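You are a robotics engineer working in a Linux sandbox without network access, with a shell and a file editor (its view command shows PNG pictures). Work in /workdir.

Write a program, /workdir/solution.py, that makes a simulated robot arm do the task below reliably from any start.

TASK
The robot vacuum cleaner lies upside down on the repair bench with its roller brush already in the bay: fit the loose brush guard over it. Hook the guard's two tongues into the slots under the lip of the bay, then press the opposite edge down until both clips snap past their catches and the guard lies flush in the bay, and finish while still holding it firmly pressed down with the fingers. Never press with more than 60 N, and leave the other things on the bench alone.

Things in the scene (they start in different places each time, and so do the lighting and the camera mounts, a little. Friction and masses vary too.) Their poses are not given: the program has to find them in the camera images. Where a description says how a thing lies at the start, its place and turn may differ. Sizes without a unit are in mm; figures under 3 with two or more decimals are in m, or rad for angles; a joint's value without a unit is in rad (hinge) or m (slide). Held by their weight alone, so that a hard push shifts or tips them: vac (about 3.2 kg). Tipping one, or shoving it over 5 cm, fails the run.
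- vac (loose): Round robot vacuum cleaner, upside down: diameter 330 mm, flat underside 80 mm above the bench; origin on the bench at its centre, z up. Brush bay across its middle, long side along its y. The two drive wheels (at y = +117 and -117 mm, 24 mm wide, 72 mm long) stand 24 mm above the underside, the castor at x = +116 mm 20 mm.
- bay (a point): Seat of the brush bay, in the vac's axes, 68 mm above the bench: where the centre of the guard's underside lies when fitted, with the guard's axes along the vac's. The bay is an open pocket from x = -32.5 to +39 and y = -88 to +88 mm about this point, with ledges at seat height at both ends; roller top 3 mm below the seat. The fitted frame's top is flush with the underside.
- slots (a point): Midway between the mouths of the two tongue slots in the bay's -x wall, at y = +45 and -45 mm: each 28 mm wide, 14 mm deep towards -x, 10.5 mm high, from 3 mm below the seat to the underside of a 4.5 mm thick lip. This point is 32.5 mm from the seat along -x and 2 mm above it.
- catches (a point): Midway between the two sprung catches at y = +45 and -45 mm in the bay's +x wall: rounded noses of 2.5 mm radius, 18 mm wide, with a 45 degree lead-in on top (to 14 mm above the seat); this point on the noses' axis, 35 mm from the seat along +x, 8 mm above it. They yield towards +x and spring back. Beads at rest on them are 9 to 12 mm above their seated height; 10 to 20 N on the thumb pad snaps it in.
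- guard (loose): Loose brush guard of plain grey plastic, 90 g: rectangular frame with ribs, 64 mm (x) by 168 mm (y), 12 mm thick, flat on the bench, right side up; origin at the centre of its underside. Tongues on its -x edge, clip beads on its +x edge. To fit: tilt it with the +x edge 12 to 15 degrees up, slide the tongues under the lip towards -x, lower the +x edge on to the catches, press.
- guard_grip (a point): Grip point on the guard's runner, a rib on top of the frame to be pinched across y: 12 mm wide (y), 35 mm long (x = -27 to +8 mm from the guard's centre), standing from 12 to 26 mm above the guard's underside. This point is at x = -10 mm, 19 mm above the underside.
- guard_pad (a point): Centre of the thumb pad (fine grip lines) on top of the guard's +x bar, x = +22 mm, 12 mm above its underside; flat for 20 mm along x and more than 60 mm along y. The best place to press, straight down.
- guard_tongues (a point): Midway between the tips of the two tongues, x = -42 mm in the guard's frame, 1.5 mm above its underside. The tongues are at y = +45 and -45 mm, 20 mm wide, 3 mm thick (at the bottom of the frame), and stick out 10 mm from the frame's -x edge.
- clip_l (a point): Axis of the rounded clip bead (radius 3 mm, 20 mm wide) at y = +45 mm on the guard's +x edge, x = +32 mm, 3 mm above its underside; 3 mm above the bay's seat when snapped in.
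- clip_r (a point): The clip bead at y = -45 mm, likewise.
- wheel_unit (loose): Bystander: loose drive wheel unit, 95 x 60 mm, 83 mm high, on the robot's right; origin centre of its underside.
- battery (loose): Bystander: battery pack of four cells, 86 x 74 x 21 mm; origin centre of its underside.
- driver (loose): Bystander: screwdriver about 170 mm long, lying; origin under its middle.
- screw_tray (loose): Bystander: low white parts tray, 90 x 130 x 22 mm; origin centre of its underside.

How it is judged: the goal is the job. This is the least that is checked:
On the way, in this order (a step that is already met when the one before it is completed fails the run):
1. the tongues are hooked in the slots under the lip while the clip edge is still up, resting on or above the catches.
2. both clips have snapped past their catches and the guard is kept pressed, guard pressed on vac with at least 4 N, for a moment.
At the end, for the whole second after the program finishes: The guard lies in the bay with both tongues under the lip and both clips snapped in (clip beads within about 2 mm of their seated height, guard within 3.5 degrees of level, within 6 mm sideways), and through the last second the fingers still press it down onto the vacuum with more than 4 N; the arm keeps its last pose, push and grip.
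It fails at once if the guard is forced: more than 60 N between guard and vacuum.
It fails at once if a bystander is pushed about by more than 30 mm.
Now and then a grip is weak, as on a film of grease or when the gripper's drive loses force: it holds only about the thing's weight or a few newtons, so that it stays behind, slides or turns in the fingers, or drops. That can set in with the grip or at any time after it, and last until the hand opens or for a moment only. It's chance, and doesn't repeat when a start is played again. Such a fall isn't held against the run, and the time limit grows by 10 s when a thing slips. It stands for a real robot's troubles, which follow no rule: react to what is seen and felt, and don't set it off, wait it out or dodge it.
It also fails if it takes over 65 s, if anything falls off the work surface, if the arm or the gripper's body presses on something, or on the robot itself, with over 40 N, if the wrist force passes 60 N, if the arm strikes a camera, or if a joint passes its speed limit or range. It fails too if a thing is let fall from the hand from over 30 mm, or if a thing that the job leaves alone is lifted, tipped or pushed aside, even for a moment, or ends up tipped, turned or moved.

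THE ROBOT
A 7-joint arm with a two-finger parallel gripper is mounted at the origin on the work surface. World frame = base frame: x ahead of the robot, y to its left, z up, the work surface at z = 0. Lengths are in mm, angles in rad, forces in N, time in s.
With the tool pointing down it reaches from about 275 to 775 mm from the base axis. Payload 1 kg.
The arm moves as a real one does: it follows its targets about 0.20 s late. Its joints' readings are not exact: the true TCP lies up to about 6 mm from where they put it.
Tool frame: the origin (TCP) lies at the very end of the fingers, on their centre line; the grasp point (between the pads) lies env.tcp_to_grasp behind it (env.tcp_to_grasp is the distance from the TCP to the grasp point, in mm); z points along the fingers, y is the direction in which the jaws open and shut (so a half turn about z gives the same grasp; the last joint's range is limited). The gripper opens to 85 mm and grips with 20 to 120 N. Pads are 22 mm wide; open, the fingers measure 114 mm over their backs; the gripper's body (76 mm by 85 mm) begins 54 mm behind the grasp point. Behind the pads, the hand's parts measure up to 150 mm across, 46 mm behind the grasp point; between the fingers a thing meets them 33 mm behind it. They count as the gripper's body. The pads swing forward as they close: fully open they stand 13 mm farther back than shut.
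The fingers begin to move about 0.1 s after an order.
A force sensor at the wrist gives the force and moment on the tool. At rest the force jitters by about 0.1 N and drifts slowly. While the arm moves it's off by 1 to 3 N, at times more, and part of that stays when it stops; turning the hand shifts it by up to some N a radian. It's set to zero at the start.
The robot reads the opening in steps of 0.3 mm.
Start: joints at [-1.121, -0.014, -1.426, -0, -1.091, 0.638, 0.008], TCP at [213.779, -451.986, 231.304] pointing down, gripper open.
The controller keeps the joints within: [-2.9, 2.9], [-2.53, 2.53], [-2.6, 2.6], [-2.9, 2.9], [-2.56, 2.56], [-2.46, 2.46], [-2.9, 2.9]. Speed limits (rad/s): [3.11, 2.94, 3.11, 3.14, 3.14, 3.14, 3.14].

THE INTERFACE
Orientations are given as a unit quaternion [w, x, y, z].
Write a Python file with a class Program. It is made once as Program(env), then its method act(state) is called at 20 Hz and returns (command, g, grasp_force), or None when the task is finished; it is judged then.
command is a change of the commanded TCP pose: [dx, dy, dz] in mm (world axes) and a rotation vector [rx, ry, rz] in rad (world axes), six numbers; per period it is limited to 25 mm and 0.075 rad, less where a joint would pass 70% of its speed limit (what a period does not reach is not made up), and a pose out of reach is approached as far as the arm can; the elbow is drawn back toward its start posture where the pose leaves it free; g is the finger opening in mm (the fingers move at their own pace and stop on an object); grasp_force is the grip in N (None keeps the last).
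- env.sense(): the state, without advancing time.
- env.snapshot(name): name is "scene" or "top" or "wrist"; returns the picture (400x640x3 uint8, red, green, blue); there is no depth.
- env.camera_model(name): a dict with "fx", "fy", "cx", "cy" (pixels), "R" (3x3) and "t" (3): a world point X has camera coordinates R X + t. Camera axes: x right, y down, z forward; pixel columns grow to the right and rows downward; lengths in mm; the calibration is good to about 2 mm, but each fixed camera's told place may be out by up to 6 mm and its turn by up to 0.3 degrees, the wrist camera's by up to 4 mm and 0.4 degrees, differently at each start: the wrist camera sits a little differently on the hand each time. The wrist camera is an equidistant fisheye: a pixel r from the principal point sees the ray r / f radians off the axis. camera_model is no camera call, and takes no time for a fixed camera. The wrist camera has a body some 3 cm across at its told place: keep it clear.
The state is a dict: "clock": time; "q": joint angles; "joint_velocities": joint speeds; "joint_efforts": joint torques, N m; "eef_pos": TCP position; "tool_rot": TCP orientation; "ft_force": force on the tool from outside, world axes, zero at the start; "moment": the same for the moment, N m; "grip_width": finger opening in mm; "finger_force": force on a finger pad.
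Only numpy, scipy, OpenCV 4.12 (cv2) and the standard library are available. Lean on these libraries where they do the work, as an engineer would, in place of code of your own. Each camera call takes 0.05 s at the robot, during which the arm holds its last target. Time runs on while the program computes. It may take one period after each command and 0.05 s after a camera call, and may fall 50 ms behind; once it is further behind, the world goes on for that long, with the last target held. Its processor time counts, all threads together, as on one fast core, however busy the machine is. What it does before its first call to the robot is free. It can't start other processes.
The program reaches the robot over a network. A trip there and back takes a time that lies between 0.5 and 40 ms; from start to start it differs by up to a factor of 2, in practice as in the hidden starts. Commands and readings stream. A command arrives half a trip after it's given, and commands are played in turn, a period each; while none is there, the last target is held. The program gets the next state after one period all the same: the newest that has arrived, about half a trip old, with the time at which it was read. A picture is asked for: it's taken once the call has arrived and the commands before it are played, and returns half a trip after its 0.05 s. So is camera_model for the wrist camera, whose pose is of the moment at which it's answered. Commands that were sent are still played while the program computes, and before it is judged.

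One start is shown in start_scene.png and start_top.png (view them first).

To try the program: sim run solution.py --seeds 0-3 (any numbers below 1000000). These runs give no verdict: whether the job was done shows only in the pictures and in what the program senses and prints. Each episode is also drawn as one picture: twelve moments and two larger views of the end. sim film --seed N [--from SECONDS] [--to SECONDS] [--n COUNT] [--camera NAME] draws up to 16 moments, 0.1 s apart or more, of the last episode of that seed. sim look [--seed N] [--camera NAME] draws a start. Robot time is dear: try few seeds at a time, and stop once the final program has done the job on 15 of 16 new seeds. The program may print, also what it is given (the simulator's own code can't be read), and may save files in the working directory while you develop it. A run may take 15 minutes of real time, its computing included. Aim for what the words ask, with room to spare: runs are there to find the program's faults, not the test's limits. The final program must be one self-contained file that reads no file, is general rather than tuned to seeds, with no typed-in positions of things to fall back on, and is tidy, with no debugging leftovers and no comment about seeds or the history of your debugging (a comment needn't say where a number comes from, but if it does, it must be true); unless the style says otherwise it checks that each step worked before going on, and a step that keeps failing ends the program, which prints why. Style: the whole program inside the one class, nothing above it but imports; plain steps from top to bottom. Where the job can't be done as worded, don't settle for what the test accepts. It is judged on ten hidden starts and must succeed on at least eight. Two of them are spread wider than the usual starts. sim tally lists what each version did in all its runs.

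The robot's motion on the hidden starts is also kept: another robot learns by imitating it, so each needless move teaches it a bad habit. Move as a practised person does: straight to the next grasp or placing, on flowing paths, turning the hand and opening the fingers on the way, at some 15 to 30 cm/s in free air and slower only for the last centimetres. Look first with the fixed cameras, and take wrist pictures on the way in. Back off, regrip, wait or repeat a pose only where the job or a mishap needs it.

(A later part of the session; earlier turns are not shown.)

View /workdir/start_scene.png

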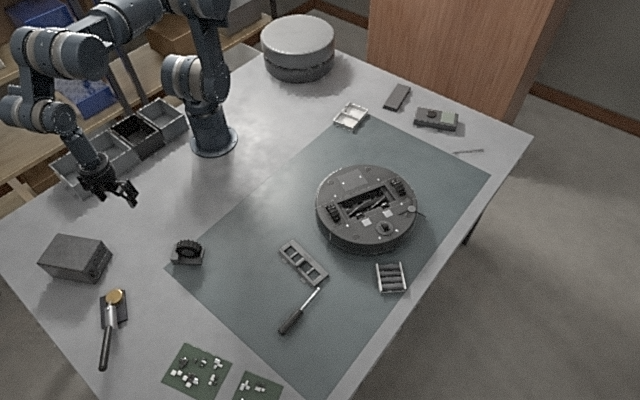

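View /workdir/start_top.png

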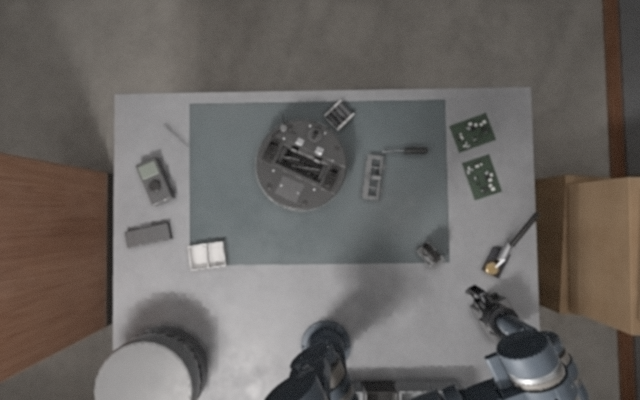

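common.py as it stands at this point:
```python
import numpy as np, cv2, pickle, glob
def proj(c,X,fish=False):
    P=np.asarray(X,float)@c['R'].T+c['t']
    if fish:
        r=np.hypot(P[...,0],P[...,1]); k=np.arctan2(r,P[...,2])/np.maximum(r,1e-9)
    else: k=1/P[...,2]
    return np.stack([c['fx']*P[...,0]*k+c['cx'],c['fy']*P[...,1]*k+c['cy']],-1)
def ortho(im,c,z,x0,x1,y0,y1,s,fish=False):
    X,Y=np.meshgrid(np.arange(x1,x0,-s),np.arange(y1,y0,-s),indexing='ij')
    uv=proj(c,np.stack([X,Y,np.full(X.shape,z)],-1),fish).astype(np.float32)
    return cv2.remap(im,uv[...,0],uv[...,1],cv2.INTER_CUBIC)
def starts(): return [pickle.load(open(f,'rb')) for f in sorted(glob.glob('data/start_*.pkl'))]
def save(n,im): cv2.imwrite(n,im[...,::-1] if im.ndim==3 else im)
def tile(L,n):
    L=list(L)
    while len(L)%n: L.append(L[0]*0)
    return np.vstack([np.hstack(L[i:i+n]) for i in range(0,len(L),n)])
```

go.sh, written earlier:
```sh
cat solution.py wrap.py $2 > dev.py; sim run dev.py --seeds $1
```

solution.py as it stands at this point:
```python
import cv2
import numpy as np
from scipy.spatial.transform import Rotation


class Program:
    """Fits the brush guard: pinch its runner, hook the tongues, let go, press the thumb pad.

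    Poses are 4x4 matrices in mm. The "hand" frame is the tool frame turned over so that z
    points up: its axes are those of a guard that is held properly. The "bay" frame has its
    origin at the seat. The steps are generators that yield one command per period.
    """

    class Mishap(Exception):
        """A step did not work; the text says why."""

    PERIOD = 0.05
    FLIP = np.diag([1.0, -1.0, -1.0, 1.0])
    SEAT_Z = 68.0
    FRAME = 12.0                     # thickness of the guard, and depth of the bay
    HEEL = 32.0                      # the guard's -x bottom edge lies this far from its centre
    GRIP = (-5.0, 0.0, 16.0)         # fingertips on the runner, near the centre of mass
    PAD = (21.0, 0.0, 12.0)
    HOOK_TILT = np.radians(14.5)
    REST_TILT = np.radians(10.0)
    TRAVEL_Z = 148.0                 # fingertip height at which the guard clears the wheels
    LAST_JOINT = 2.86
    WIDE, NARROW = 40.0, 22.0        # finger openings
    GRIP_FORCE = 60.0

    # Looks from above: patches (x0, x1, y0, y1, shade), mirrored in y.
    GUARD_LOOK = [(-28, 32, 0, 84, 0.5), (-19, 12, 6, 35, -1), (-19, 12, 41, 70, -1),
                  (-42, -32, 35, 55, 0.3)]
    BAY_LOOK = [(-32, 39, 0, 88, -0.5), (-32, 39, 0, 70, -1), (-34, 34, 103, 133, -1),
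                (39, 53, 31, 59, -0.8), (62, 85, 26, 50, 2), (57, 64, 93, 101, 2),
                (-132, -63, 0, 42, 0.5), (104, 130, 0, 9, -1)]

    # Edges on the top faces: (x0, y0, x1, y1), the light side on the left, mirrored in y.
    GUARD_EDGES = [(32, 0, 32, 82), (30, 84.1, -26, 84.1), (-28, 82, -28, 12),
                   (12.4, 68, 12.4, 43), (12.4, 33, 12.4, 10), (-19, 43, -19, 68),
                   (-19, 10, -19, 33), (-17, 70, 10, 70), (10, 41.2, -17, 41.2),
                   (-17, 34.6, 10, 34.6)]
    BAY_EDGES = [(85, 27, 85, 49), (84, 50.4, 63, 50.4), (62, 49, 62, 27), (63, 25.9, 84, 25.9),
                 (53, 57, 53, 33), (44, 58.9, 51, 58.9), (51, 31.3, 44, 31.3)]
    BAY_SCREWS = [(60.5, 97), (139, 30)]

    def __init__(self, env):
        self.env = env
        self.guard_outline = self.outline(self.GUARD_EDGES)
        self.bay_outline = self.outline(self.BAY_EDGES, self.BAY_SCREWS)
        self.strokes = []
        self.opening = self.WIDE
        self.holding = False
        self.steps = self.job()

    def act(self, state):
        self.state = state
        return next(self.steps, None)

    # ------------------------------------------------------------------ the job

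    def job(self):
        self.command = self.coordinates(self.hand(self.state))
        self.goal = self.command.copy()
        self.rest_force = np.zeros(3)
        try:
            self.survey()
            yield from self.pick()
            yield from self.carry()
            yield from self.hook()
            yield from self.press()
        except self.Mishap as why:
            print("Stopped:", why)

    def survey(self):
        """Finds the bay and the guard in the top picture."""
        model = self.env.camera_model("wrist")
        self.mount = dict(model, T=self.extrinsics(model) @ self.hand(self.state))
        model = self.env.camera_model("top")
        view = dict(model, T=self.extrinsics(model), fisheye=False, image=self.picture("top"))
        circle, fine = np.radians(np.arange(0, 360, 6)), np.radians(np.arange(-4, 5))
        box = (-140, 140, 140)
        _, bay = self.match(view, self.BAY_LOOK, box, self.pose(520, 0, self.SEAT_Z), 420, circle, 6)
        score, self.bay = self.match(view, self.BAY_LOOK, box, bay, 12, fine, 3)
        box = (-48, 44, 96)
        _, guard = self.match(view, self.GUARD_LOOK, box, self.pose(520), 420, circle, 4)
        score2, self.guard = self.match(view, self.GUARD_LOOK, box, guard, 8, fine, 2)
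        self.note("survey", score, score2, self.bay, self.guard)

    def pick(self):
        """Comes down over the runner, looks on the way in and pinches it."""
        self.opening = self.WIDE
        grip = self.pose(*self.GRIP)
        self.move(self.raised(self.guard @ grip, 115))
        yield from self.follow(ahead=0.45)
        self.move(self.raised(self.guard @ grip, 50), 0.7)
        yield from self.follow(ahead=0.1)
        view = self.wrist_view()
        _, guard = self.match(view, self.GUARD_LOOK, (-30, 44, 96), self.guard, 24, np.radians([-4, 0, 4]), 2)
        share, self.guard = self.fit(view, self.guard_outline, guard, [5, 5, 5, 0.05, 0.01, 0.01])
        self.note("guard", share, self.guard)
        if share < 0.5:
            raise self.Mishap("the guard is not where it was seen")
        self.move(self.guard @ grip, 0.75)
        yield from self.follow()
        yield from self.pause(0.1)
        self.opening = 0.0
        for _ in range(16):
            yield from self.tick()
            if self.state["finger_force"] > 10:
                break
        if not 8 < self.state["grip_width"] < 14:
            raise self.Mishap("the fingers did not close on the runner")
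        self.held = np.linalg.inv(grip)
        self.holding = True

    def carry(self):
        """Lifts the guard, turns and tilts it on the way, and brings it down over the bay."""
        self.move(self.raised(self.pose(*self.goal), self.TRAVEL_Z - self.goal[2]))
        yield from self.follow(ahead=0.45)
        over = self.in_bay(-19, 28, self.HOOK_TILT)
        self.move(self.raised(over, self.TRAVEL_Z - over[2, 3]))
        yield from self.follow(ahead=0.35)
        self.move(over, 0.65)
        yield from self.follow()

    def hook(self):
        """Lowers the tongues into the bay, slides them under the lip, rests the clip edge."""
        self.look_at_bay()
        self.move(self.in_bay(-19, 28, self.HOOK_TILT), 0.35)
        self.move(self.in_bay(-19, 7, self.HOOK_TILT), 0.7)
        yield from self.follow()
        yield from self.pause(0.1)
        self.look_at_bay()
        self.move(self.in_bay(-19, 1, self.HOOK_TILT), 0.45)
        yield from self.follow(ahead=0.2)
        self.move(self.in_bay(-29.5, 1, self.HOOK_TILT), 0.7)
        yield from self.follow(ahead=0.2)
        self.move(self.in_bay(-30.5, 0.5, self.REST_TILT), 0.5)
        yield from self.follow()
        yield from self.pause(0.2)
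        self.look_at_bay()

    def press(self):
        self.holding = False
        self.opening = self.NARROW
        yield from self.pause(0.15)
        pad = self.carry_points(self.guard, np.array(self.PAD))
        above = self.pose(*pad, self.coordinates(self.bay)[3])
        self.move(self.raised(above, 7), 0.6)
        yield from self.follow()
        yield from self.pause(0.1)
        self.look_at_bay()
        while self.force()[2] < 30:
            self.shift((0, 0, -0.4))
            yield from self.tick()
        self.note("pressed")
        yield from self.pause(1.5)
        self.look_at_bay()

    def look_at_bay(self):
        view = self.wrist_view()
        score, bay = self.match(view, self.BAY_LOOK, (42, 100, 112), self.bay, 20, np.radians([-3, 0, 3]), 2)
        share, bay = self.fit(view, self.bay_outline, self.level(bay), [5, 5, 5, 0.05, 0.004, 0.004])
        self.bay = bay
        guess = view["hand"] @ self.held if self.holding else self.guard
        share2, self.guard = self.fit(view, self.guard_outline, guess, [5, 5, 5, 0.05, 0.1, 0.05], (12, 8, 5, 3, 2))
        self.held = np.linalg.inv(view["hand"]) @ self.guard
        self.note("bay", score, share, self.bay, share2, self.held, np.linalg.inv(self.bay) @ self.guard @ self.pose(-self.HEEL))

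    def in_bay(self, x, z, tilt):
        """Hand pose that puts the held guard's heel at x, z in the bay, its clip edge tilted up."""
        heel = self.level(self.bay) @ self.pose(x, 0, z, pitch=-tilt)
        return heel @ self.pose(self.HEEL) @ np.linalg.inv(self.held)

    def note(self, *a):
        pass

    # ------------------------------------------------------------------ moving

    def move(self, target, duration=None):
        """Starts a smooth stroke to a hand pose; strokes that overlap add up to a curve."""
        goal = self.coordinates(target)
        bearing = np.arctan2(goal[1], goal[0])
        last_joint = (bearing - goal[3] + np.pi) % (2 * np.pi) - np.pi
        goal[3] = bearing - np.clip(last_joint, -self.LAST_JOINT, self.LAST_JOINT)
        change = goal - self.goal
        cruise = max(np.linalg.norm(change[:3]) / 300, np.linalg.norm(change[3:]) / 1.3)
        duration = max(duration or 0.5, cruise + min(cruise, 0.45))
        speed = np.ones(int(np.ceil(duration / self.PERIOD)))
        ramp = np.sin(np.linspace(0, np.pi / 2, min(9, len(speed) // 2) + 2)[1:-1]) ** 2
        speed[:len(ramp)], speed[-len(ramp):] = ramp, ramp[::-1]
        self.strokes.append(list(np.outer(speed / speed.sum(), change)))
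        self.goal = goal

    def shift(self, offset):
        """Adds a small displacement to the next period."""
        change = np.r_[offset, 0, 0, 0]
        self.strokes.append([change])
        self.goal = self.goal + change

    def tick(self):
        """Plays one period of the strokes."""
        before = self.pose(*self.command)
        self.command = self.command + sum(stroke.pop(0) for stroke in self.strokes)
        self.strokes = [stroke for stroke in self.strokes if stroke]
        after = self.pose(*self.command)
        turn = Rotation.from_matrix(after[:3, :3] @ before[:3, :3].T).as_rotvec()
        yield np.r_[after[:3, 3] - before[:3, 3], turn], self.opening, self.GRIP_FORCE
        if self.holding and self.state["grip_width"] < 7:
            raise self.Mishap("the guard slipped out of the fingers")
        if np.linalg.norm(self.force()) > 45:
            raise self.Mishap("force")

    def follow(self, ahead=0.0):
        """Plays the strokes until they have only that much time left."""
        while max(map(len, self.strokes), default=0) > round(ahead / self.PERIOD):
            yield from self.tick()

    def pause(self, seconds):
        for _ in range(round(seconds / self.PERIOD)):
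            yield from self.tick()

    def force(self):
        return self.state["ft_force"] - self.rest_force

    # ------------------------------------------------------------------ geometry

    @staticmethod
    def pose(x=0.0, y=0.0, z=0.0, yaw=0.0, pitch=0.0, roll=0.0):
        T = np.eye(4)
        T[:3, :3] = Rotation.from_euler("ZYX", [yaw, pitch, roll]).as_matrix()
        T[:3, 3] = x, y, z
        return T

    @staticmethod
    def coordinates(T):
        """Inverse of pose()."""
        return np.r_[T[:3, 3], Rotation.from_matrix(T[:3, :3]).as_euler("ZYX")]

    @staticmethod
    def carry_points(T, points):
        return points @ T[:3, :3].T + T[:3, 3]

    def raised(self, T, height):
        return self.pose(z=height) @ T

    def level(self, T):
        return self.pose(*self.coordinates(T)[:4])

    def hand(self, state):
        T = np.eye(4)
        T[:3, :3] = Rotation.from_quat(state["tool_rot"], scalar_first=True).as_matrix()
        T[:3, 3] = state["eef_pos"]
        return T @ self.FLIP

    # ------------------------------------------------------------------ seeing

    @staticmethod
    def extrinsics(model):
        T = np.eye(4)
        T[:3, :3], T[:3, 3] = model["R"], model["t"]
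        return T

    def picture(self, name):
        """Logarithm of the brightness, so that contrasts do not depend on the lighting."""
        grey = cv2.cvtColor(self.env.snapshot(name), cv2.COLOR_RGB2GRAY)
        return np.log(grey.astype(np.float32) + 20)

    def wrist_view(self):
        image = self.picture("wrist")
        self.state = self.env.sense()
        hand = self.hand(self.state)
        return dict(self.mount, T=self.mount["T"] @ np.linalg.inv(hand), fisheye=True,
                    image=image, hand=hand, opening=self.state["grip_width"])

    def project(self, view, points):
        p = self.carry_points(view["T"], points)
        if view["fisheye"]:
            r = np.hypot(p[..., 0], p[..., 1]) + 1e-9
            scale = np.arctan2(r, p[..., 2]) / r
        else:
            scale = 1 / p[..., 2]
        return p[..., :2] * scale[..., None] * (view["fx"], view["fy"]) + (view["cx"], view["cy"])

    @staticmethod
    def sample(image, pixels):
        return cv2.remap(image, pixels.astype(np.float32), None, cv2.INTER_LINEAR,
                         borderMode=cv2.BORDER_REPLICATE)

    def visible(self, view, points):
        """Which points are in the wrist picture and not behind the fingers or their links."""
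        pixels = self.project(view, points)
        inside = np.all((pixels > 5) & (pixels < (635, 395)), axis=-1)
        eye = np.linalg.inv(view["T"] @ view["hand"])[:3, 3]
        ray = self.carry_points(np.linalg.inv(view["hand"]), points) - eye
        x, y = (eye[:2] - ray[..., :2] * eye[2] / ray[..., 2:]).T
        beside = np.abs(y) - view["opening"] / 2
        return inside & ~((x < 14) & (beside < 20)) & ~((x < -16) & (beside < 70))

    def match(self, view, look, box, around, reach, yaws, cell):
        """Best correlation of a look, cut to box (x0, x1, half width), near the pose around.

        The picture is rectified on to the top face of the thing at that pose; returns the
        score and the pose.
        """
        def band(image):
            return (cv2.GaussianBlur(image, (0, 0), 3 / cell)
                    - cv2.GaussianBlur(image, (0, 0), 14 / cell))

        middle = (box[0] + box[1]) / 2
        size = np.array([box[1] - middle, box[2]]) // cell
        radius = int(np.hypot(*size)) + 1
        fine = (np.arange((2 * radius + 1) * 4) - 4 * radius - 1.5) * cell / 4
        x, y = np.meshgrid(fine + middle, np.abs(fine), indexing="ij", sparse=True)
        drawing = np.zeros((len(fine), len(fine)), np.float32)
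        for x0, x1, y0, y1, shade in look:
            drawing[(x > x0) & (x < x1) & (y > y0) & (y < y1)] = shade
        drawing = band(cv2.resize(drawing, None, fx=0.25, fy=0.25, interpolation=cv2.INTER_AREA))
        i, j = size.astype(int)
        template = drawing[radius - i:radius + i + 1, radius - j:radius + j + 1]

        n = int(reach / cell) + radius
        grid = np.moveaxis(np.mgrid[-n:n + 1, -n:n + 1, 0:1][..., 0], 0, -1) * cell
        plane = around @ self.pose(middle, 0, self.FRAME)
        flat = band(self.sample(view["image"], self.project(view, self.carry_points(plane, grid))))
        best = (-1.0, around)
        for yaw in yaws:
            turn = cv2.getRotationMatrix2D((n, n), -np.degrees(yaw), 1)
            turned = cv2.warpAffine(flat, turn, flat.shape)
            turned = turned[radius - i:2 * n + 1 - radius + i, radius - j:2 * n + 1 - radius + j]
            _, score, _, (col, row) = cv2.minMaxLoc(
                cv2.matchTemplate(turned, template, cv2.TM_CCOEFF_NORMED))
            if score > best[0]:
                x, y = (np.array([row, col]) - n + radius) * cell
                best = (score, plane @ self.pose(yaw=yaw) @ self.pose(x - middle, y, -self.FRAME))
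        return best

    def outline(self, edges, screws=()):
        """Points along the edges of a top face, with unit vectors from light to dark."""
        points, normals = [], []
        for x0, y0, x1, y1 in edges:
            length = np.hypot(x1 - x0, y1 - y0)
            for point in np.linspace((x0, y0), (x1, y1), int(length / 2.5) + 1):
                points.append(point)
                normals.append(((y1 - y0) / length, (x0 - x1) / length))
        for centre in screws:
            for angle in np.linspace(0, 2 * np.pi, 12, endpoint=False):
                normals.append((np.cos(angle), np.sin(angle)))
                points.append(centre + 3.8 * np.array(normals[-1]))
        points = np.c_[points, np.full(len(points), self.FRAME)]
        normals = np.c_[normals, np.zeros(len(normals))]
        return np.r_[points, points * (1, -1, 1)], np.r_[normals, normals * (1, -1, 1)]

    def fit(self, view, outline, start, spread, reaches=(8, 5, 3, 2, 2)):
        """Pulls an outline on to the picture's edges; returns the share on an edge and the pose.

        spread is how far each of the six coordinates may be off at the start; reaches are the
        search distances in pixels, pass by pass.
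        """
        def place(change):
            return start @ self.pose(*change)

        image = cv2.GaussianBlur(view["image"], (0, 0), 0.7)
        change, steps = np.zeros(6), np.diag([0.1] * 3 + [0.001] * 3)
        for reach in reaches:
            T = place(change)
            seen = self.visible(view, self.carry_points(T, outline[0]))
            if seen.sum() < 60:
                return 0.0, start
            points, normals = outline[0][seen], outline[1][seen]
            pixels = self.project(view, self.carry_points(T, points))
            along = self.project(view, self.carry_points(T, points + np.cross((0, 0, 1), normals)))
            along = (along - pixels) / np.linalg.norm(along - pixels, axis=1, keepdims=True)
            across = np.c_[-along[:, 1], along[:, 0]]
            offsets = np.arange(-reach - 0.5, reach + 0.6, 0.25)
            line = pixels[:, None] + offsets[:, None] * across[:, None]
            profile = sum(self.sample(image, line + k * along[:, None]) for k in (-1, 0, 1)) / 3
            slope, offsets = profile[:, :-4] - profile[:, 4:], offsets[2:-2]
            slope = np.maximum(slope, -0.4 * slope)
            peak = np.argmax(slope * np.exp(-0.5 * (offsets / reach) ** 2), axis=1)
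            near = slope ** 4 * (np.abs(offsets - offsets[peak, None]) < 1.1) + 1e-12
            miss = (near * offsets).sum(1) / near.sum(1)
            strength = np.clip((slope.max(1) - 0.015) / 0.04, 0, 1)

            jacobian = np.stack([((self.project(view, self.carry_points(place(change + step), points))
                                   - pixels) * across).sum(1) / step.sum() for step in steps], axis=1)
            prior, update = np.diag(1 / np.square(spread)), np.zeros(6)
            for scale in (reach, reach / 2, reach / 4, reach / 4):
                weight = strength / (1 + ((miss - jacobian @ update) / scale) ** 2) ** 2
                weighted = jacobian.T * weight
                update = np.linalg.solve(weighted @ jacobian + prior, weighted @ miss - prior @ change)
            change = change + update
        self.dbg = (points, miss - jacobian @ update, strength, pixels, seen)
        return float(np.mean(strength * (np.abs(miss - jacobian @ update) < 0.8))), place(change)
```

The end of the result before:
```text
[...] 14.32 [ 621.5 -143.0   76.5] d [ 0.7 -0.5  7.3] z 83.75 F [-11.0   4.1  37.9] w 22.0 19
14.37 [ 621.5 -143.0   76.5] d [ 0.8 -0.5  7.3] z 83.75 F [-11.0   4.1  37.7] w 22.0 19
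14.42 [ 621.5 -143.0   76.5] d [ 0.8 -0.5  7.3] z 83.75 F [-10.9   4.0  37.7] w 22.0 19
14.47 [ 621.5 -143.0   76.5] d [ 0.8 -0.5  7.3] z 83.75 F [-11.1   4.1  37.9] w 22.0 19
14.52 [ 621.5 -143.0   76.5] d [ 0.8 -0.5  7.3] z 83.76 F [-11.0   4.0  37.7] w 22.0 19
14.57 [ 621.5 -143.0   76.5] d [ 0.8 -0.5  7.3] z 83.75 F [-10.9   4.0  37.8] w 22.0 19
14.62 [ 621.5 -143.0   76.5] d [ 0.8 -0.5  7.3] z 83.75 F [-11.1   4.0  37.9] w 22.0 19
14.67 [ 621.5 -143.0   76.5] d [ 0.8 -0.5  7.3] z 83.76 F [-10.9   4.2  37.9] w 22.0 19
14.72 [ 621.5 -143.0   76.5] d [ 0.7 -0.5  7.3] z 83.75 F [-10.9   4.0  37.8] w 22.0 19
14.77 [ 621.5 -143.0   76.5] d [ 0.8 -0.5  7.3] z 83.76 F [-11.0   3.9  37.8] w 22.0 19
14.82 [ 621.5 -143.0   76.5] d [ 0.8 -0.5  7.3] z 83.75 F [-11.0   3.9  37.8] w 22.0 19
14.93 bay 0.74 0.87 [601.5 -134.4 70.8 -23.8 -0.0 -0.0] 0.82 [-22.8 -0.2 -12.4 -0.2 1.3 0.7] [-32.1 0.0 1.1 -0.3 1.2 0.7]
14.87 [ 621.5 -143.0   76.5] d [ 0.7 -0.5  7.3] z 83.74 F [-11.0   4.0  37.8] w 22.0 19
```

```bash
cd /workdir; python3 -c "
from common import *
S=starts()
g=lambda d:cv2.cvtColor(d['wrist'][0],cv2.COLOR_RGB2GRAY)
ref=g(S[2])
out=[]
for d in S:
    r=[]
    for (u0,u1,v0,v1) in ((225,285,250,320),(455,520,248,320)):
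        m=cv2.matchTemplate(g(d)[v0-20:v1+20,u0-20:u1+20],ref[v0:v1,u0:u1],cv2.TM_CCOEFF_NORMED); _,s,_,p=cv2.minMaxLoc(m); r+=[p[0]-20,p[1]-20,round(s,2)]
    print(r); out.append(cv2.resize(d['wrist'][0][235:335,200:540],None,fx=1.4,fy=1.4))
save('a.png',tile(out,4))
"
```

View /workdir/a.png

```text
[-8, -2, 0.85, -5, -3, 0.89]
[1, 1, 0.95, 3, -1, 0.91]
[0, 0, 1.0, 0, 0, 1.0]
[-1, -10, 0.89, -1, -11, 0.87]
[-3, -4, 0.95, 2, -6, 0.87]
[1, -14, 0.89, 2, -13, 0.88]
[0, -2, 0.93, 5, -4, 0.86]
[-6, -4, 0.94, -1, -6, 0.92]
[1, -4, 0.93, 5, -5, 0.89]
[-7, -3, 0.93, -2, -2, 0.94]
[-8, -2, 0.95, -7, -3, 0.9]
[1, 0, 0.96, 0, -1, 0.92]
[-4, -6, 0.87, 2, -7, 0.87]
[2, -3, 0.95, 6, -4, 0.89]
[0, 0, 0.94, 2, -3, 0.88]
[-12, -5, 0.85, -5, -5, 0.88]
```

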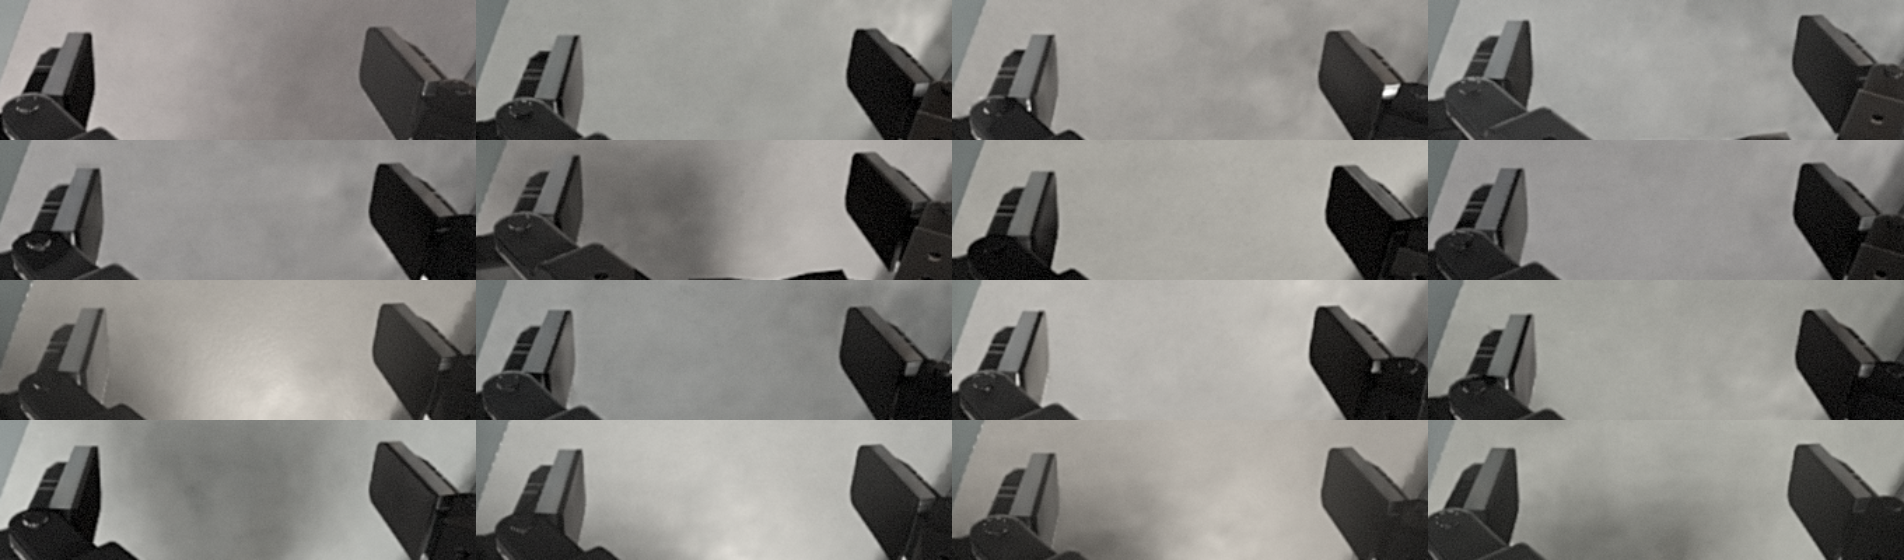

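```bash
cd /workdir; python3 - <<'E'
s=open('solution.py').read()
a=s.index("    def __init__"); b=s.index("    # ------------------------------------------------------------------ geometry")
s=s[:a]+'''    def __init__(self, env):
        self.env = env
        self.guard_outline = self.outline(self.GUARD_EDGES)
        self.bay_outline = self.outline(self.BAY_EDGES, self.BAY_SCREWS)
        self.grip = self.pose(*self.GRIP)
        self.held = None             # pose of the guard in the hand, while it is held
        self.opening = self.WIDE
        self.strokes = []
        self.force_limit = self.BLOCKED_FORCE
        self.rest_force = np.zeros(3)
        self.steps = self.job()

    def act(self, state):
        self.state = state
        return next(self.steps, None)

    # ------------------------------------------------------------------ the job

    def job(self):
        self.home = self.hand(self.state)
        self.command = self.goal = self.coordinates(self.home)
        model = self.env.camera_model("wrist")
        self.mount = dict(model, T=self.extrinsics(model) @ self.home)
        self.bay = self.guard = None
        for attempt in range(self.ATTEMPTS):
            try:
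                if self.guard is None:
                    self.survey()
                else:
                    yield from self.recover()
                if self.held is None and not self.hooked():
                    yield from self.pick()
                    yield from self.carry()
                if self.held is not None:
                    yield from self.hook()
                yield from self.press()
                print("The guard is snapped in and held pressed down.")
                return
            except self.Mishap as why:
                print(f"Attempt {attempt + 1}: {why}.")
                yield from self.halt()
        print("Giving up: the guard could not be fitted.")

    def survey(self):
        """Finds the bay and the guard in the top picture."""
        model = self.env.camera_model("top")
        view = dict(model, T=self.extrinsics(model), fisheye=False, image=self.picture("top"))
        middle, reach = self.pose(520), 440      # covers all that the arm can reach ahead of it
        fine = np.radians(np.arange(-4, 5))
        heights = [0] if self.bay is None else [0, self.SEAT_Z + self.FRAME]
        if self.bay is None:
            box, around = (-140, 140, 140), self.raised(middle, self.SEAT_Z)
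            _, bay = self.match(view, self.BAY_LOOK, box, around, reach, self.CIRCLE, 6)
            score, bay = self.match(view, self.BAY_LOOK, box, bay, 12, fine, 3)
            self.note("vac", score, bay)
            if score < 0.35:
                raise self.Mishap("the vacuum is not in the top picture")
            self.bay = bay
        box = (-48, 44, 96)
        _, guard = max((self.match(view, self.GUARD_LOOK, box, self.raised(middle, z), reach,
                                   self.CIRCLE, 4) for z in heights), key=lambda found: found[0])
        score, guard = self.match(view, self.GUARD_LOOK, box, guard, 8, fine, 2)
        self.note("survey", score, guard)
        if score < 0.45:
            raise self.Mishap("the guard is not in the top picture")
        self.guard = guard

    def pick(self):
        """Comes down over the runner, looks on the way in and pinches it."""
        self.opening = self.WIDE
        near = self.guard @ self.pose(z=45) @ self.grip
        self.move(self.raised(near, max(0, 130 - near[2, 3])))
        yield from self.follow(ahead=0.45)
        self.move(near, 0.65)
        yield from self.follow()
        view = self.wrist_view()
        _, guard = self.match(view, self.GUARD_LOOK, (-30, 44, 96), self.guard, 24, self.NEARBY, 2)
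        share, guard = self.fit(view, self.guard_outline, guard, self.LOOSE)
        self.note("guard", share, guard)
        if share < self.GOOD_FIT:
            raise self.Mishap("the guard is not where it was seen")
        self.guard = self.level(guard) if self.slope(guard) < np.radians(4) else guard
        self.move(self.guard @ self.grip, 0.7)
        yield from self.follow()
        yield from self.pause(0.1)
        self.opening = 0.0
        for _ in range(12):
            yield from self.tick()
            if self.state["finger_force"] > 5:
                break
        if not 8 < self.state["grip_width"] < 15:
            raise self.Mishap("the fingers did not close on the runner")
        self.held = np.linalg.inv(self.grip)

    def carry(self):
        """Lifts the guard, turns and tilts it on the way, and brings it down over the bay."""
        yield from self.back_out()
        self.move(self.raised(self.pose(*self.goal), max(30, self.TRAVEL_Z - self.goal[2])))
        yield from self.follow(ahead=0.45)
        over = self.in_bay(self.ENTRY_X, 28, self.HOOK_TILT)
        self.move(self.raised(over, self.TRAVEL_Z - over[2, 3]))
        yield from self.follow(ahead=0.35)
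        self.move(over, 0.65)
        yield from self.follow()

    def hook(self):
        """Lowers the tongues into the bay, slides them under the lip, rests the clip edge."""
        self.rest_force = self.state["ft_force"]
        self.look_at_bay()
        self.check_grip()
        self.move(self.in_bay(self.ENTRY_X, 28, self.HOOK_TILT), 0.35)
        self.move(self.in_bay(self.ENTRY_X, 7, self.HOOK_TILT), 0.65)
        yield from self.follow()
        yield from self.pause(0.1)
        self.look_at_bay()
        self.check_grip()
        self.move(self.in_bay(self.ENTRY_X, 2.5, self.HOOK_TILT), 0.4)
        yield from self.follow(ahead=0.3)
        self.move(self.in_bay(-29.5, 2.5, self.HOOK_TILT), 0.7)
        yield from self.follow(ahead=0.2)
        self.move(self.in_bay(-30.5, 0, self.REST_TILT), 0.6)
        yield from self.follow()
        yield from self.pause(0.15)
        self.look_at_bay()
        if not self.hooked():
            raise self.Mishap("the tongues did not go under the lip")

    def press(self):
        """Lets go, moves the fingertips on to the thumb pad and presses the clips home."""
        pad = self.carry_points(self.guard, np.array(self.PAD))
        above = self.pose(*pad, self.coordinates(self.bay)[3])
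        self.opening = self.NARROW
        if self.held is None:
            self.move(self.raised(above, 35))
            yield from self.follow(ahead=0.2)
        else:
            self.held = None
            yield from self.pause(0.05)
        self.move(self.raised(above, 8), 0.6)
        yield from self.follow()
        self.rest_force = self.state["ft_force"]
        self.look_at_bay()
        if not self.hooked():
            raise self.Mishap("the guard did not stay hooked when let go")
        self.force_limit = self.PRESS_LIMIT
        for force in self.PRESS_FORCES:
            yield from self.push(force, pad[2] - 25)
            self.look_at_bay()
            if self.seated() and self.force()[2] > 10:
                return
        raise self.Mishap("the clips did not snap in")

    def push(self, force, lowest):
        """Moves straight down, slowing as the force builds up, until it is reached and stays."""
        steady = 0
        while steady < 4:
            missing = force - self.force()[2]
            speed = np.clip(0.8 * missing, 3, 16) if missing > 0 else 0
            steady = 0 if missing > 2 else steady + 1
            if self.goal[2] < lowest:
                raise self.Mishap("the fingers found nothing to press on")
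            self.shift((0, 0, -speed * self.PERIOD))
            yield from self.tick()

    # ------------------------------------------------------------------ checks

    def look_at_bay(self):
        """Measures the bay and the guard in one picture, so that camera errors cancel."""
        view = self.wrist_view()
        _, bay = self.match(view, self.BAY_LOOK, (42, 100, 112), self.bay, 22, self.NEARBY, 2)
        share, bay = self.fit(view, self.bay_outline, self.level(bay), self.LEVEL)
        self.note("  bay", share, bay)
        if share < self.GOOD_FIT:
            raise self.Mishap("the bay is not where it was seen")
        self.bay = bay
        if self.held is None:
            guesses = [self.guard, bay]
        else:
            pinch = self.pose(z=5)
            guesses = [view["hand"] @ pinch @ self.pose(pitch=turn) @ np.linalg.inv(pinch) @ self.held
                       for turn in np.radians([0, 12, -12])]
        share, guard = self.best_fit(view, guesses)
        self.note("  guard", share, np.linalg.inv(view["hand"]) @ guard, np.linalg.inv(self.bay) @ guard @ self.pose(-self.HEEL), self.force())
        if share < self.GOOD_FIT:
            raise self.Mishap("the guard is not where it should be")
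        self.guard = guard
        if self.held is not None:
            self.held = np.linalg.inv(view["hand"]) @ guard

    def heel(self):
        """Coordinates of the guard's -x bottom edge in the bay."""
        return self.coordinates(np.linalg.inv(self.bay) @ self.guard @ self.pose(-self.HEEL))

    def hooked(self):
        x, y, z, yaw, pitch, roll = self.heel()
        return (-36 < x < -28 and abs(y) < 5.5 and abs(z) < 6
                and max(abs(yaw), abs(roll)) < np.radians(3.5) and -20 < np.degrees(pitch) < 4)

    def seated(self):
        beads = self.carry_points(np.linalg.inv(self.bay) @ self.guard,
                                  np.array([(32, 45, 3), (32, -45, 3)]))
        self.note("  beads", beads[:, 2] - 3)
        return self.hooked() and np.all(beads[:, 2] - 3 < 2)

    def slipped(self):
        """How far the guard has turned in the fingers, or a quarter turn if it has slid down."""
        if self.carry_points(np.linalg.inv(self.held), np.zeros(3))[2] > 22:
            return np.pi / 2
        return self.slope(self.held)

    def check_grip(self):
        if self.slipped() > np.radians(9):
            raise self.Mishap("the guard has slipped in the fingers")

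    def in_bay(self, x, z, tilt):
        """Hand pose that puts the held guard's heel at x, z in the bay, its clip edge tilted up."""
        heel = self.level(self.bay) @ self.pose(x, 0, z, pitch=-tilt)
        return heel @ self.pose(self.HEEL) @ np.linalg.inv(self.held)

    def note(self, *a):
        pass

    # ------------------------------------------------------------------ mishaps

    def halt(self):
        """Stops the arm, and takes the load off if it is pushing against something."""
        self.strokes, self.goal = [], self.command
        self.force_limit = np.inf
        if np.linalg.norm(self.force()) > 15:
            self.move(self.hand(self.state), 0.15)
            yield from self.follow()
            yield from self.pause(0.25)
        self.force_limit = self.BLOCKED_FORCE

    def recover(self):
        """Gets back to a guard held well over the bay, or to an open hand and a guard found."""
        if self.held is not None:
            yield from self.back_out()
            if self.may_keep_grip and self.slipped() < np.radians(4):
                self.may_keep_grip = False
                yield from self.carry()
                return
            yield from self.set_down()
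        self.may_keep_grip = True
        yield from self.find_guard()

    def back_out(self):
        """If the held guard is down in the bay, draws its tongues clear of the lip."""
        x, y, z = self.heel()[:3]
        if -38 < x < self.ENTRY_X and abs(y) < 8 and z < 7:
            self.move(self.in_bay(self.ENTRY_X + 1, 3, self.HOOK_TILT), 0.7)
            yield from self.follow()

    def set_down(self):
        """Lays the guard on the flat of the vacuum behind the bay, to take a new grip."""
        self.move(self.raised(self.pose(*self.goal), max(0, self.TRAVEL_Z - 15 - self.goal[2])))
        yield from self.follow(ahead=0.2)
        rest = self.level(self.bay) @ self.pose(-88, 0, self.FRAME) @ self.grip
        self.move(self.raised(rest, self.TRAVEL_Z - 15 - rest[2, 3]))
        yield from self.follow(ahead=0.25)
        self.move(self.raised(rest, 15))
        yield from self.follow()
        self.rest_force = self.state["ft_force"]
        yield from self.push(5, rest[2, 3] - 15)
        self.held = None

    def find_guard(self):
        """Opens the hand, rises and looks for the guard around the place where it was last."""
        self.opening = self.WIDE
        if self.command[2] < self.TRAVEL_Z - 20:
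            yield from self.pause(0.15)
            self.move(self.raised(self.pose(*self.goal), self.TRAVEL_Z - self.goal[2]))
            yield from self.follow(ahead=0.4)
        x, y = self.guard[:2, 3]
        self.move(self.pose(x, y, 180, self.goal[3]) @ self.pose(-50))
        yield from self.follow()
        yield from self.pause(0.15)
        share, guard = self.search(self.wrist_view(), x, y)
        self.note("found", share, guard)
        if share >= self.GOOD_FIT:
            self.guard = guard
        else:
            self.move(self.home)
            yield from self.follow()
            self.survey()

    def search(self, view, x, y):
        """Looks for the guard on the bench and on the vacuum, first level and then aslant."""
        deck = self.SEAT_Z + self.FRAME
        planes = [self.pose(x, y, z) for z in (0, deck)]
        planes += [self.pose(x, y, z, towards, 0.35) for z in (deck + 12, deck / 2)
                   for towards in np.arange(4) * np.pi / 2]
        best = (0.0, self.guard)
        for plane in planes:
            box = (-36, 40, 92)
            _, guard = self.match(view, self.GUARD_LOOK, box, plane, 150, self.CIRCLE, 4)
            _, guard = self.match(view, self.GUARD_LOOK, box, guard, 8, self.NEARBY, 2)
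            best = max(best, self.best_fit(view, [guard]), key=lambda found: found[0])
            if best[0] > self.SURE_FIT:
                break
        return best

    # ------------------------------------------------------------------ moving

    def move(self, target, duration=0.5):
        """Starts a smooth stroke to a hand pose; strokes that overlap add up to a curve."""
        goal = self.coordinates(target)
        bearing = np.arctan2(goal[1], goal[0])
        last_joint = (bearing - goal[3] + np.pi) % (2 * np.pi) - np.pi
        goal[3] = bearing - np.clip(last_joint, -self.LAST_JOINT, self.LAST_JOINT)
        change = goal - self.goal
        cruise = max(np.linalg.norm(change[:3]) / 300, np.linalg.norm(change[3:]) / 1.3)
        duration = max(duration, cruise + min(cruise, 0.45))
        speed = np.ones(int(np.ceil(duration / self.PERIOD)))
        ramp = np.sin(np.linspace(0, np.pi / 2, min(9, len(speed) // 2) + 2)[1:-1]) ** 2
        speed[:len(ramp)], speed[-len(ramp):] = ramp, ramp[::-1]
        self.strokes.append(list(np.outer(speed / speed.sum(), change)))
        self.goal = goal

    def shift(self, offset):
        """Adds a small displacement to the next period."""
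        change = np.r_[offset, 0, 0, 0]
        self.strokes.append([change])
        self.goal = self.goal + change

    def tick(self):
        """Plays one period of the strokes, and watches the grip and the force."""
        before = self.pose(*self.command)
        self.command = self.command + sum(stroke.pop(0) for stroke in self.strokes)
        self.strokes = [stroke for stroke in self.strokes if stroke]
        after = self.pose(*self.command)
        turn = Rotation.from_matrix(after[:3, :3] @ before[:3, :3].T).as_rotvec()
        yield np.r_[after[:3, 3] - before[:3, 3], turn], self.opening, self.GRIP_FORCE
        if self.held is not None:
            if self.state["grip_width"] < 7:
                self.held = None
                raise self.Mishap("the guard slipped out of the fingers")
            self.guard = self.hand(self.state) @ self.held
        if np.linalg.norm(self.force()) > self.force_limit:
            raise self.Mishap("the hand is blocked")

    def follow(self, ahead=0.0):
        """Plays the strokes until they have only that much time left."""
        while max(map(len, self.strokes), default=0) > round(ahead / self.PERIOD):
            yield from self.tick()

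    def pause(self, seconds):
        for _ in range(round(seconds / self.PERIOD)):
            yield from self.tick()

    def force(self):
        return self.state["ft_force"] - self.rest_force

'''+s[b:]
s=s.replace("        self.strokes = []\n        self.force_limit","        self.may_keep_grip = True    # one failed hooking is retried without a new grip\n        self.strokes = []\n        self.force_limit")
s=s.replace('''    HOOK_TILT = np.radians(14.5)
    REST_TILT = np.radians(10.0)
''','''    ENTRY_X = -19.0                  # heel position at which the tongues pass the lip
    HOOK_TILT = np.radians(14.0)
    REST_TILT = np.radians(9.0)
''').replace('''    GRIP_FORCE = 60.0
''','''    GRIP_FORCE = 50.0
    BLOCKED_FORCE = 30.0
    PRESS_FORCES = (22.0, 32.0)      # the second is used only if the first does not snap it in
    PRESS_LIMIT = 46.0
    ATTEMPTS = 6

    CIRCLE = np.radians(np.arange(0, 360, 6))
    NEARBY = np.radians([-3, 0, 3])
    LEVEL = (5, 5, 5, 0.05, 0.004, 0.004)    # how far a first guess may be off, see fit()
    LOOSE = (5, 5, 8, 0.05, 0.15, 0.1)
    GOOD_FIT, SURE_FIT = 0.45, 0.65
''')
s=s.replace('''    def hand(self, state):''','''    @staticmethod
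    def slope(T):
        return np.arccos(np.clip(T[2, 2], -1, 1))

    def hand(self, state):''')
a=s.index("    def wrist_view"); b=s.index("    def project(")
s=s[:a]+'''    def wrist_view(self):
        """A wrist picture with the pose of the hand one period before it came back."""
        before = self.env.sense()
        image = self.picture("wrist")
        self.state = self.env.sense()
        start, end = self.hand(before), self.hand(self.state)
        part = 1 - self.PERIOD / max(self.state["clock"] - before["clock"], self.PERIOD)
        hand = start @ self.pose(*part * self.coordinates(np.linalg.inv(start) @ end))
        return dict(self.mount, T=self.mount["T"] @ np.linalg.inv(hand), fisheye=True,
                    image=image, hand=hand, opening=self.state["grip_width"])

'''+s[b:]
s=s.replace("        self.dbg = (points, miss - jacobian @ update, strength, pixels, seen)\n","        self.dbg = (points, miss - jacobian @ update, strength, pixels, seen)\n")
s+='''
    def best_fit(self, view, guesses):
        """Fits the guard from one guess after the other until a fit is convincing."""
        best = (0.0, guesses[0])
        for guess in guesses:
            found = self.fit(view, self.guard_outline, guess, self.LOOSE, (14, 10, 6, 3, 2, 2))
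            best = max(best, found, key=lambda found: found[0])
            if best[0] > self.SURE_FIT:
                break
        return best
'''
open('solution.py','w').write(s)
E
sh go.sh 0-3
```

```text
seed 0: ran (13.33 s, 0.14 s of it while the program computed)
  peaks (forces smoothed over 0.04 s; joint_speed as a share of its limit): {'wrist_N': 26.87, 'joint_speed': 0.33}
  printed:
    data/run_178966818.pkl
    0.00 vac 0.68 [554.1 -217.1 68.0 -28.0 0.0 0.0]
    0.00 survey 0.88 [534.0 130.0 0.0 91.0 0.0 0.0]
    3.18 guard 0.97 [533.1 126.8 3.2 90.3 -0.7 0.1]
    7.20   bay 0.76 [551.3 -217.1 71.7 -27.9 -0.0 -0.0]
    7.20   guard 0.83 [4.6 -0.4 -17.6 0.1 -0.5 -0.1] [-16.3 1.8 32.5 0.1 -14.6 0.0] [ 0.3  0.1 -0.8]
    8.03   bay 0.87 [551.2 -217.4 71.4 -27.9 0.0 0.0]
    8.03   guard 0.86 [4.6 -0.5 -17.6 0.1 -0.4 -0.1] [-19.4 -0.5 8.6 -0.1 -13.9 -0.0] [ 0.4 -0.3 -0.3]
    9.44   bay 0.98 [551.1 -217.4 71.9 -28.0 -0.0 0.0]
    9.44   guard 0.88 [4.6 -0.3 -17.6 0.2 -0.4 0.1] [-29.6 0.4 -0.1 0.3 -9.3 0.1] [-0.4  0.2  0.9]
    10.16   bay 0.92 [550.8 -217.3 72.0 -27.9 -0.0 0.0]
    10.16   guard 0.89 [-15.6 -0.1 -23.0 0.1 -4.9 0.4] [-31.9 0.1 0.4 0.0 -6.8 0.4] [-0.3  0.2 -0.5]
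    12.03   bay 0.73 [550.9 -217.4 72.2 -28.0 -0.0 0.1]
    12.03   guard 0.81 [-21.9 -0.4 -11.5 0.3 1.8 0.3] [-32.5 -0.1 1.1 0.3 1.8 0.2] [-7.7  2.8 25.3]
    12.03   beads [-0.7 -1.1]
    The guard is snapped in and held pressed down.
seed 1: ran (13.62 s, 0.12 s of it while the program computed)
  peaks (forces smoothed over 0.04 s; joint_speed as a share of its limit): {'wrist_N': 26.55, 'joint_speed': 0.4}
  printed:
    data/run_178964449.pkl
    0.00 vac 0.67 [547.9 262.0 68.0 26.0 0.0 0.0]
    0.00 survey 0.88 [637.8 -120.7 0.0 -143.0 0.0 0.0]
    2.75 guard 0.94 [651.2 -131.2 3.1 -143.0 -0.2 -0.0]
    7.47   bay 0.73 [549.8 256.9 71.1 25.6 -0.0 0.0]
    7.47   guard 0.83 [5.3 3.8 -17.6 0.0 0.5 0.0] [-17.1 6.5 35.4 0.2 -13.8 -0.1] [ 0.1 -0.   0.1]
    8.28   bay 0.76 [550.0 256.9 71.3 25.6 -0.0 0.0]
    8.28   guard 0.87 [5.3 3.8 -17.6 0.0 0.7 0.0] [-19.0 0.1 10.1 0.0 -14.0 -0.1] [-0.2  0.4  0.4]
    9.69   bay 0.84 [550.0 256.9 71.6 25.6 -0.0 0.0]
    9.69   guard 0.91 [5.3 3.7 -17.6 -0.1 0.8 0.2] [-29.7 -0.2 0.2 -0.1 -9.2 0.2] [0.7 0.5 0.2]
    10.41   bay 0.78 [549.5 256.7 71.5 25.7 -0.0 0.0]
    10.41   guard 0.96 [-15.7 1.8 -23.1 -0.2 -4.4 0.6] [-32.3 0.1 0.8 -0.5 -6.6 0.7] [-0.3  0.3 -0.2]
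    12.32   bay 0.72 [549.7 256.6 71.7 25.7 -0.0 0.1]
    12.32   guard 0.90 [-21.9 0.4 -11.9 -0.2 1.5 0.6] [-32.7 0.0 0.9 -0.3 1.4 0.5] [-7.7 -2.2 24.8]
    12.32   beads [-0.3 -1.1]
    The guard is snapped in and held pressed down.
seed 2: ran (15.52 s, 0.13 s of it while the program computed)
  peaks (forces smoothed over 0.04 s; joint_speed as a share of its limit): {'wrist_N': 29.62, 'joint_speed': 0.27}
  printed:
    data/run_178967925.pkl
    0.00 vac 0.71 [606.7 -137.2 68.0 -23.0 0.0 0.0]
    0.00 survey 0.86 [475.6 298.2 0.0 41.0 0.0 0.0]
    3.62 guard 1.00 [469.5 296.8 1.0 40.3 -1.5 -0.2]
    7.58   bay 0.75 [601.8 -134.5 69.8 -23.9 -0.0 0.0]
    7.58   guard 0.76 [4.1 0.3 -17.1 0.0 -0.7 -0.6] [-13.1 1.0 33.5 1.1 -14.9 -0.6] [-0.3 -0.1  0.4]
    8.40   bay 0.88 [602.0 -134.6 70.2 -23.9 -0.0 0.0]
    8.40   guard 0.82 [4.2 0.3 -17.1 0.1 -1.1 -0.5] [-19.4 -0.8 7.8 0.1 -14.4 -0.0] [-0.3  0.1  0.2]
    9.81   bay 0.99 [601.9 -134.6 70.4 -23.9 0.0 -0.0]
    9.81   guard 0.88 [4.1 0.3 -17.0 0.1 -0.5 -0.7] [-29.5 0.3 0.7 0.0 -8.9 -0.2] [-1.   0.3  0.6]
    10.53   bay 0.92 [601.5 -134.4 70.6 -23.8 -0.0 -0.0]
    10.53   guard 0.62 [-11.2 0.2 -22.8 0.1 -4.4 0.2] [-27.2 0.0 1.3 -0.1 -6.2 0.3] [ 0.2  0.1 -0.3]
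    Attempt 1: the guard did not stay hooked when let go.
    11.48 found 0.65 [602.4 -135.0 76.2 -24.2 -3.5 1.1]
    12.55   bay 0.83 [601.3 -134.2 70.4 -23.9 -0.0 -0.0]
    12.55   guard 0.90 [-23.1 -0.3 -33.6 -0.1 -7.1 0.1] [-31.8 -0.0 -0.1 0.0 -7.3 0.2] [-0.2  0.2 -0.3]
    14.22   bay 0.83 [601.5 -134.3 70.9 -23.9 -0.0 0.0]
    14.22   guard 0.82 [-21.8 0.8 -12.8 0.1 1.7 -0.0] [-32.4 -0.1 1.0 0.2 1.6 -0.0] [-8.4  3.5 27.4]
    14.22   beads [-0.8 -0.8]
    The guard is snapped in and held pressed down.
seed 3: ran (13.46 s, 0.13 s of it while the program computed)
  peaks (forces smoothed over 0.04 s; joint_speed as a share of its limit): {'wrist_N': 27.95, 'joint_speed': 0.56}
  printed:
    data/run_178966866.pkl
    0.00 vac 0.65 [544.2 286.1 68.0 5.0 0.0 0.0]
    0.00 survey 0.86 [556.2 -211.2 0.0 -175.0 0.0 0.0]
    2.42 guard 0.94 [560.7 -206.3 3.5 -175.9 0.2 -0.1]
    7.28   bay 0.74 [545.5 293.6 72.7 4.5 -0.0 0.1]
    7.28   guard 0.72 [5.1 0.8 -17.4 -0.0 0.2 0.2] [-19.8 -8.4 31.9 0.3 -14.0 0.0] [-0.2 -0.4  0.4]
    8.10   bay 0.77 [545.3 293.4 72.4 4.4 -0.0 0.1]
    8.10   guard 0.71 [5.2 0.8 -17.3 -0.0 0.3 0.2] [-17.1 1.0 11.6 0.0 -14.1 0.1] [-0.2 -0.   1. ]
    9.52   bay 0.96 [545.6 293.4 72.6 4.4 0.0 0.1]
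    9.52   guard 0.72 [5.3 0.7 -17.2 -0.2 0.9 0.4] [-29.8 -0.3 0.9 -0.2 -8.8 0.2] [-0.2 -0.1  1. ]
    10.23   bay 0.94 [545.4 293.1 72.5 4.5 -0.0 0.1]
    10.23   guard 0.81 [-15.4 0.9 -22.5 -0.1 -3.5 1.2] [-32.2 -0.0 2.1 -0.3 -5.6 1.0] [ 0.2 -1.  -0. ]
    12.15   bay 0.81 [545.6 293.0 72.7 4.6 -0.0 0.1]
    12.15   guard 0.78 [-20.7 0.3 -10.6 -0.3 0.8 1.5] [-31.8 -0.0 0.9 -0.5 0.7 1.4] [-7.3 -3.8 26.4]
    12.15   beads [ 1.2 -1. ]
    The guard is snapped in and held pressed down.
seed 0 drawn, picture: /workdir/pics/film_23_0.png
seed 1 drawn, picture: /workdir/pics/film_23_1.png
seed 2 drawn, picture: /workdir/pics/film_23_2.png
seed 3 drawn, picture: /workdir/pics/film_23_3.png
4 run
```

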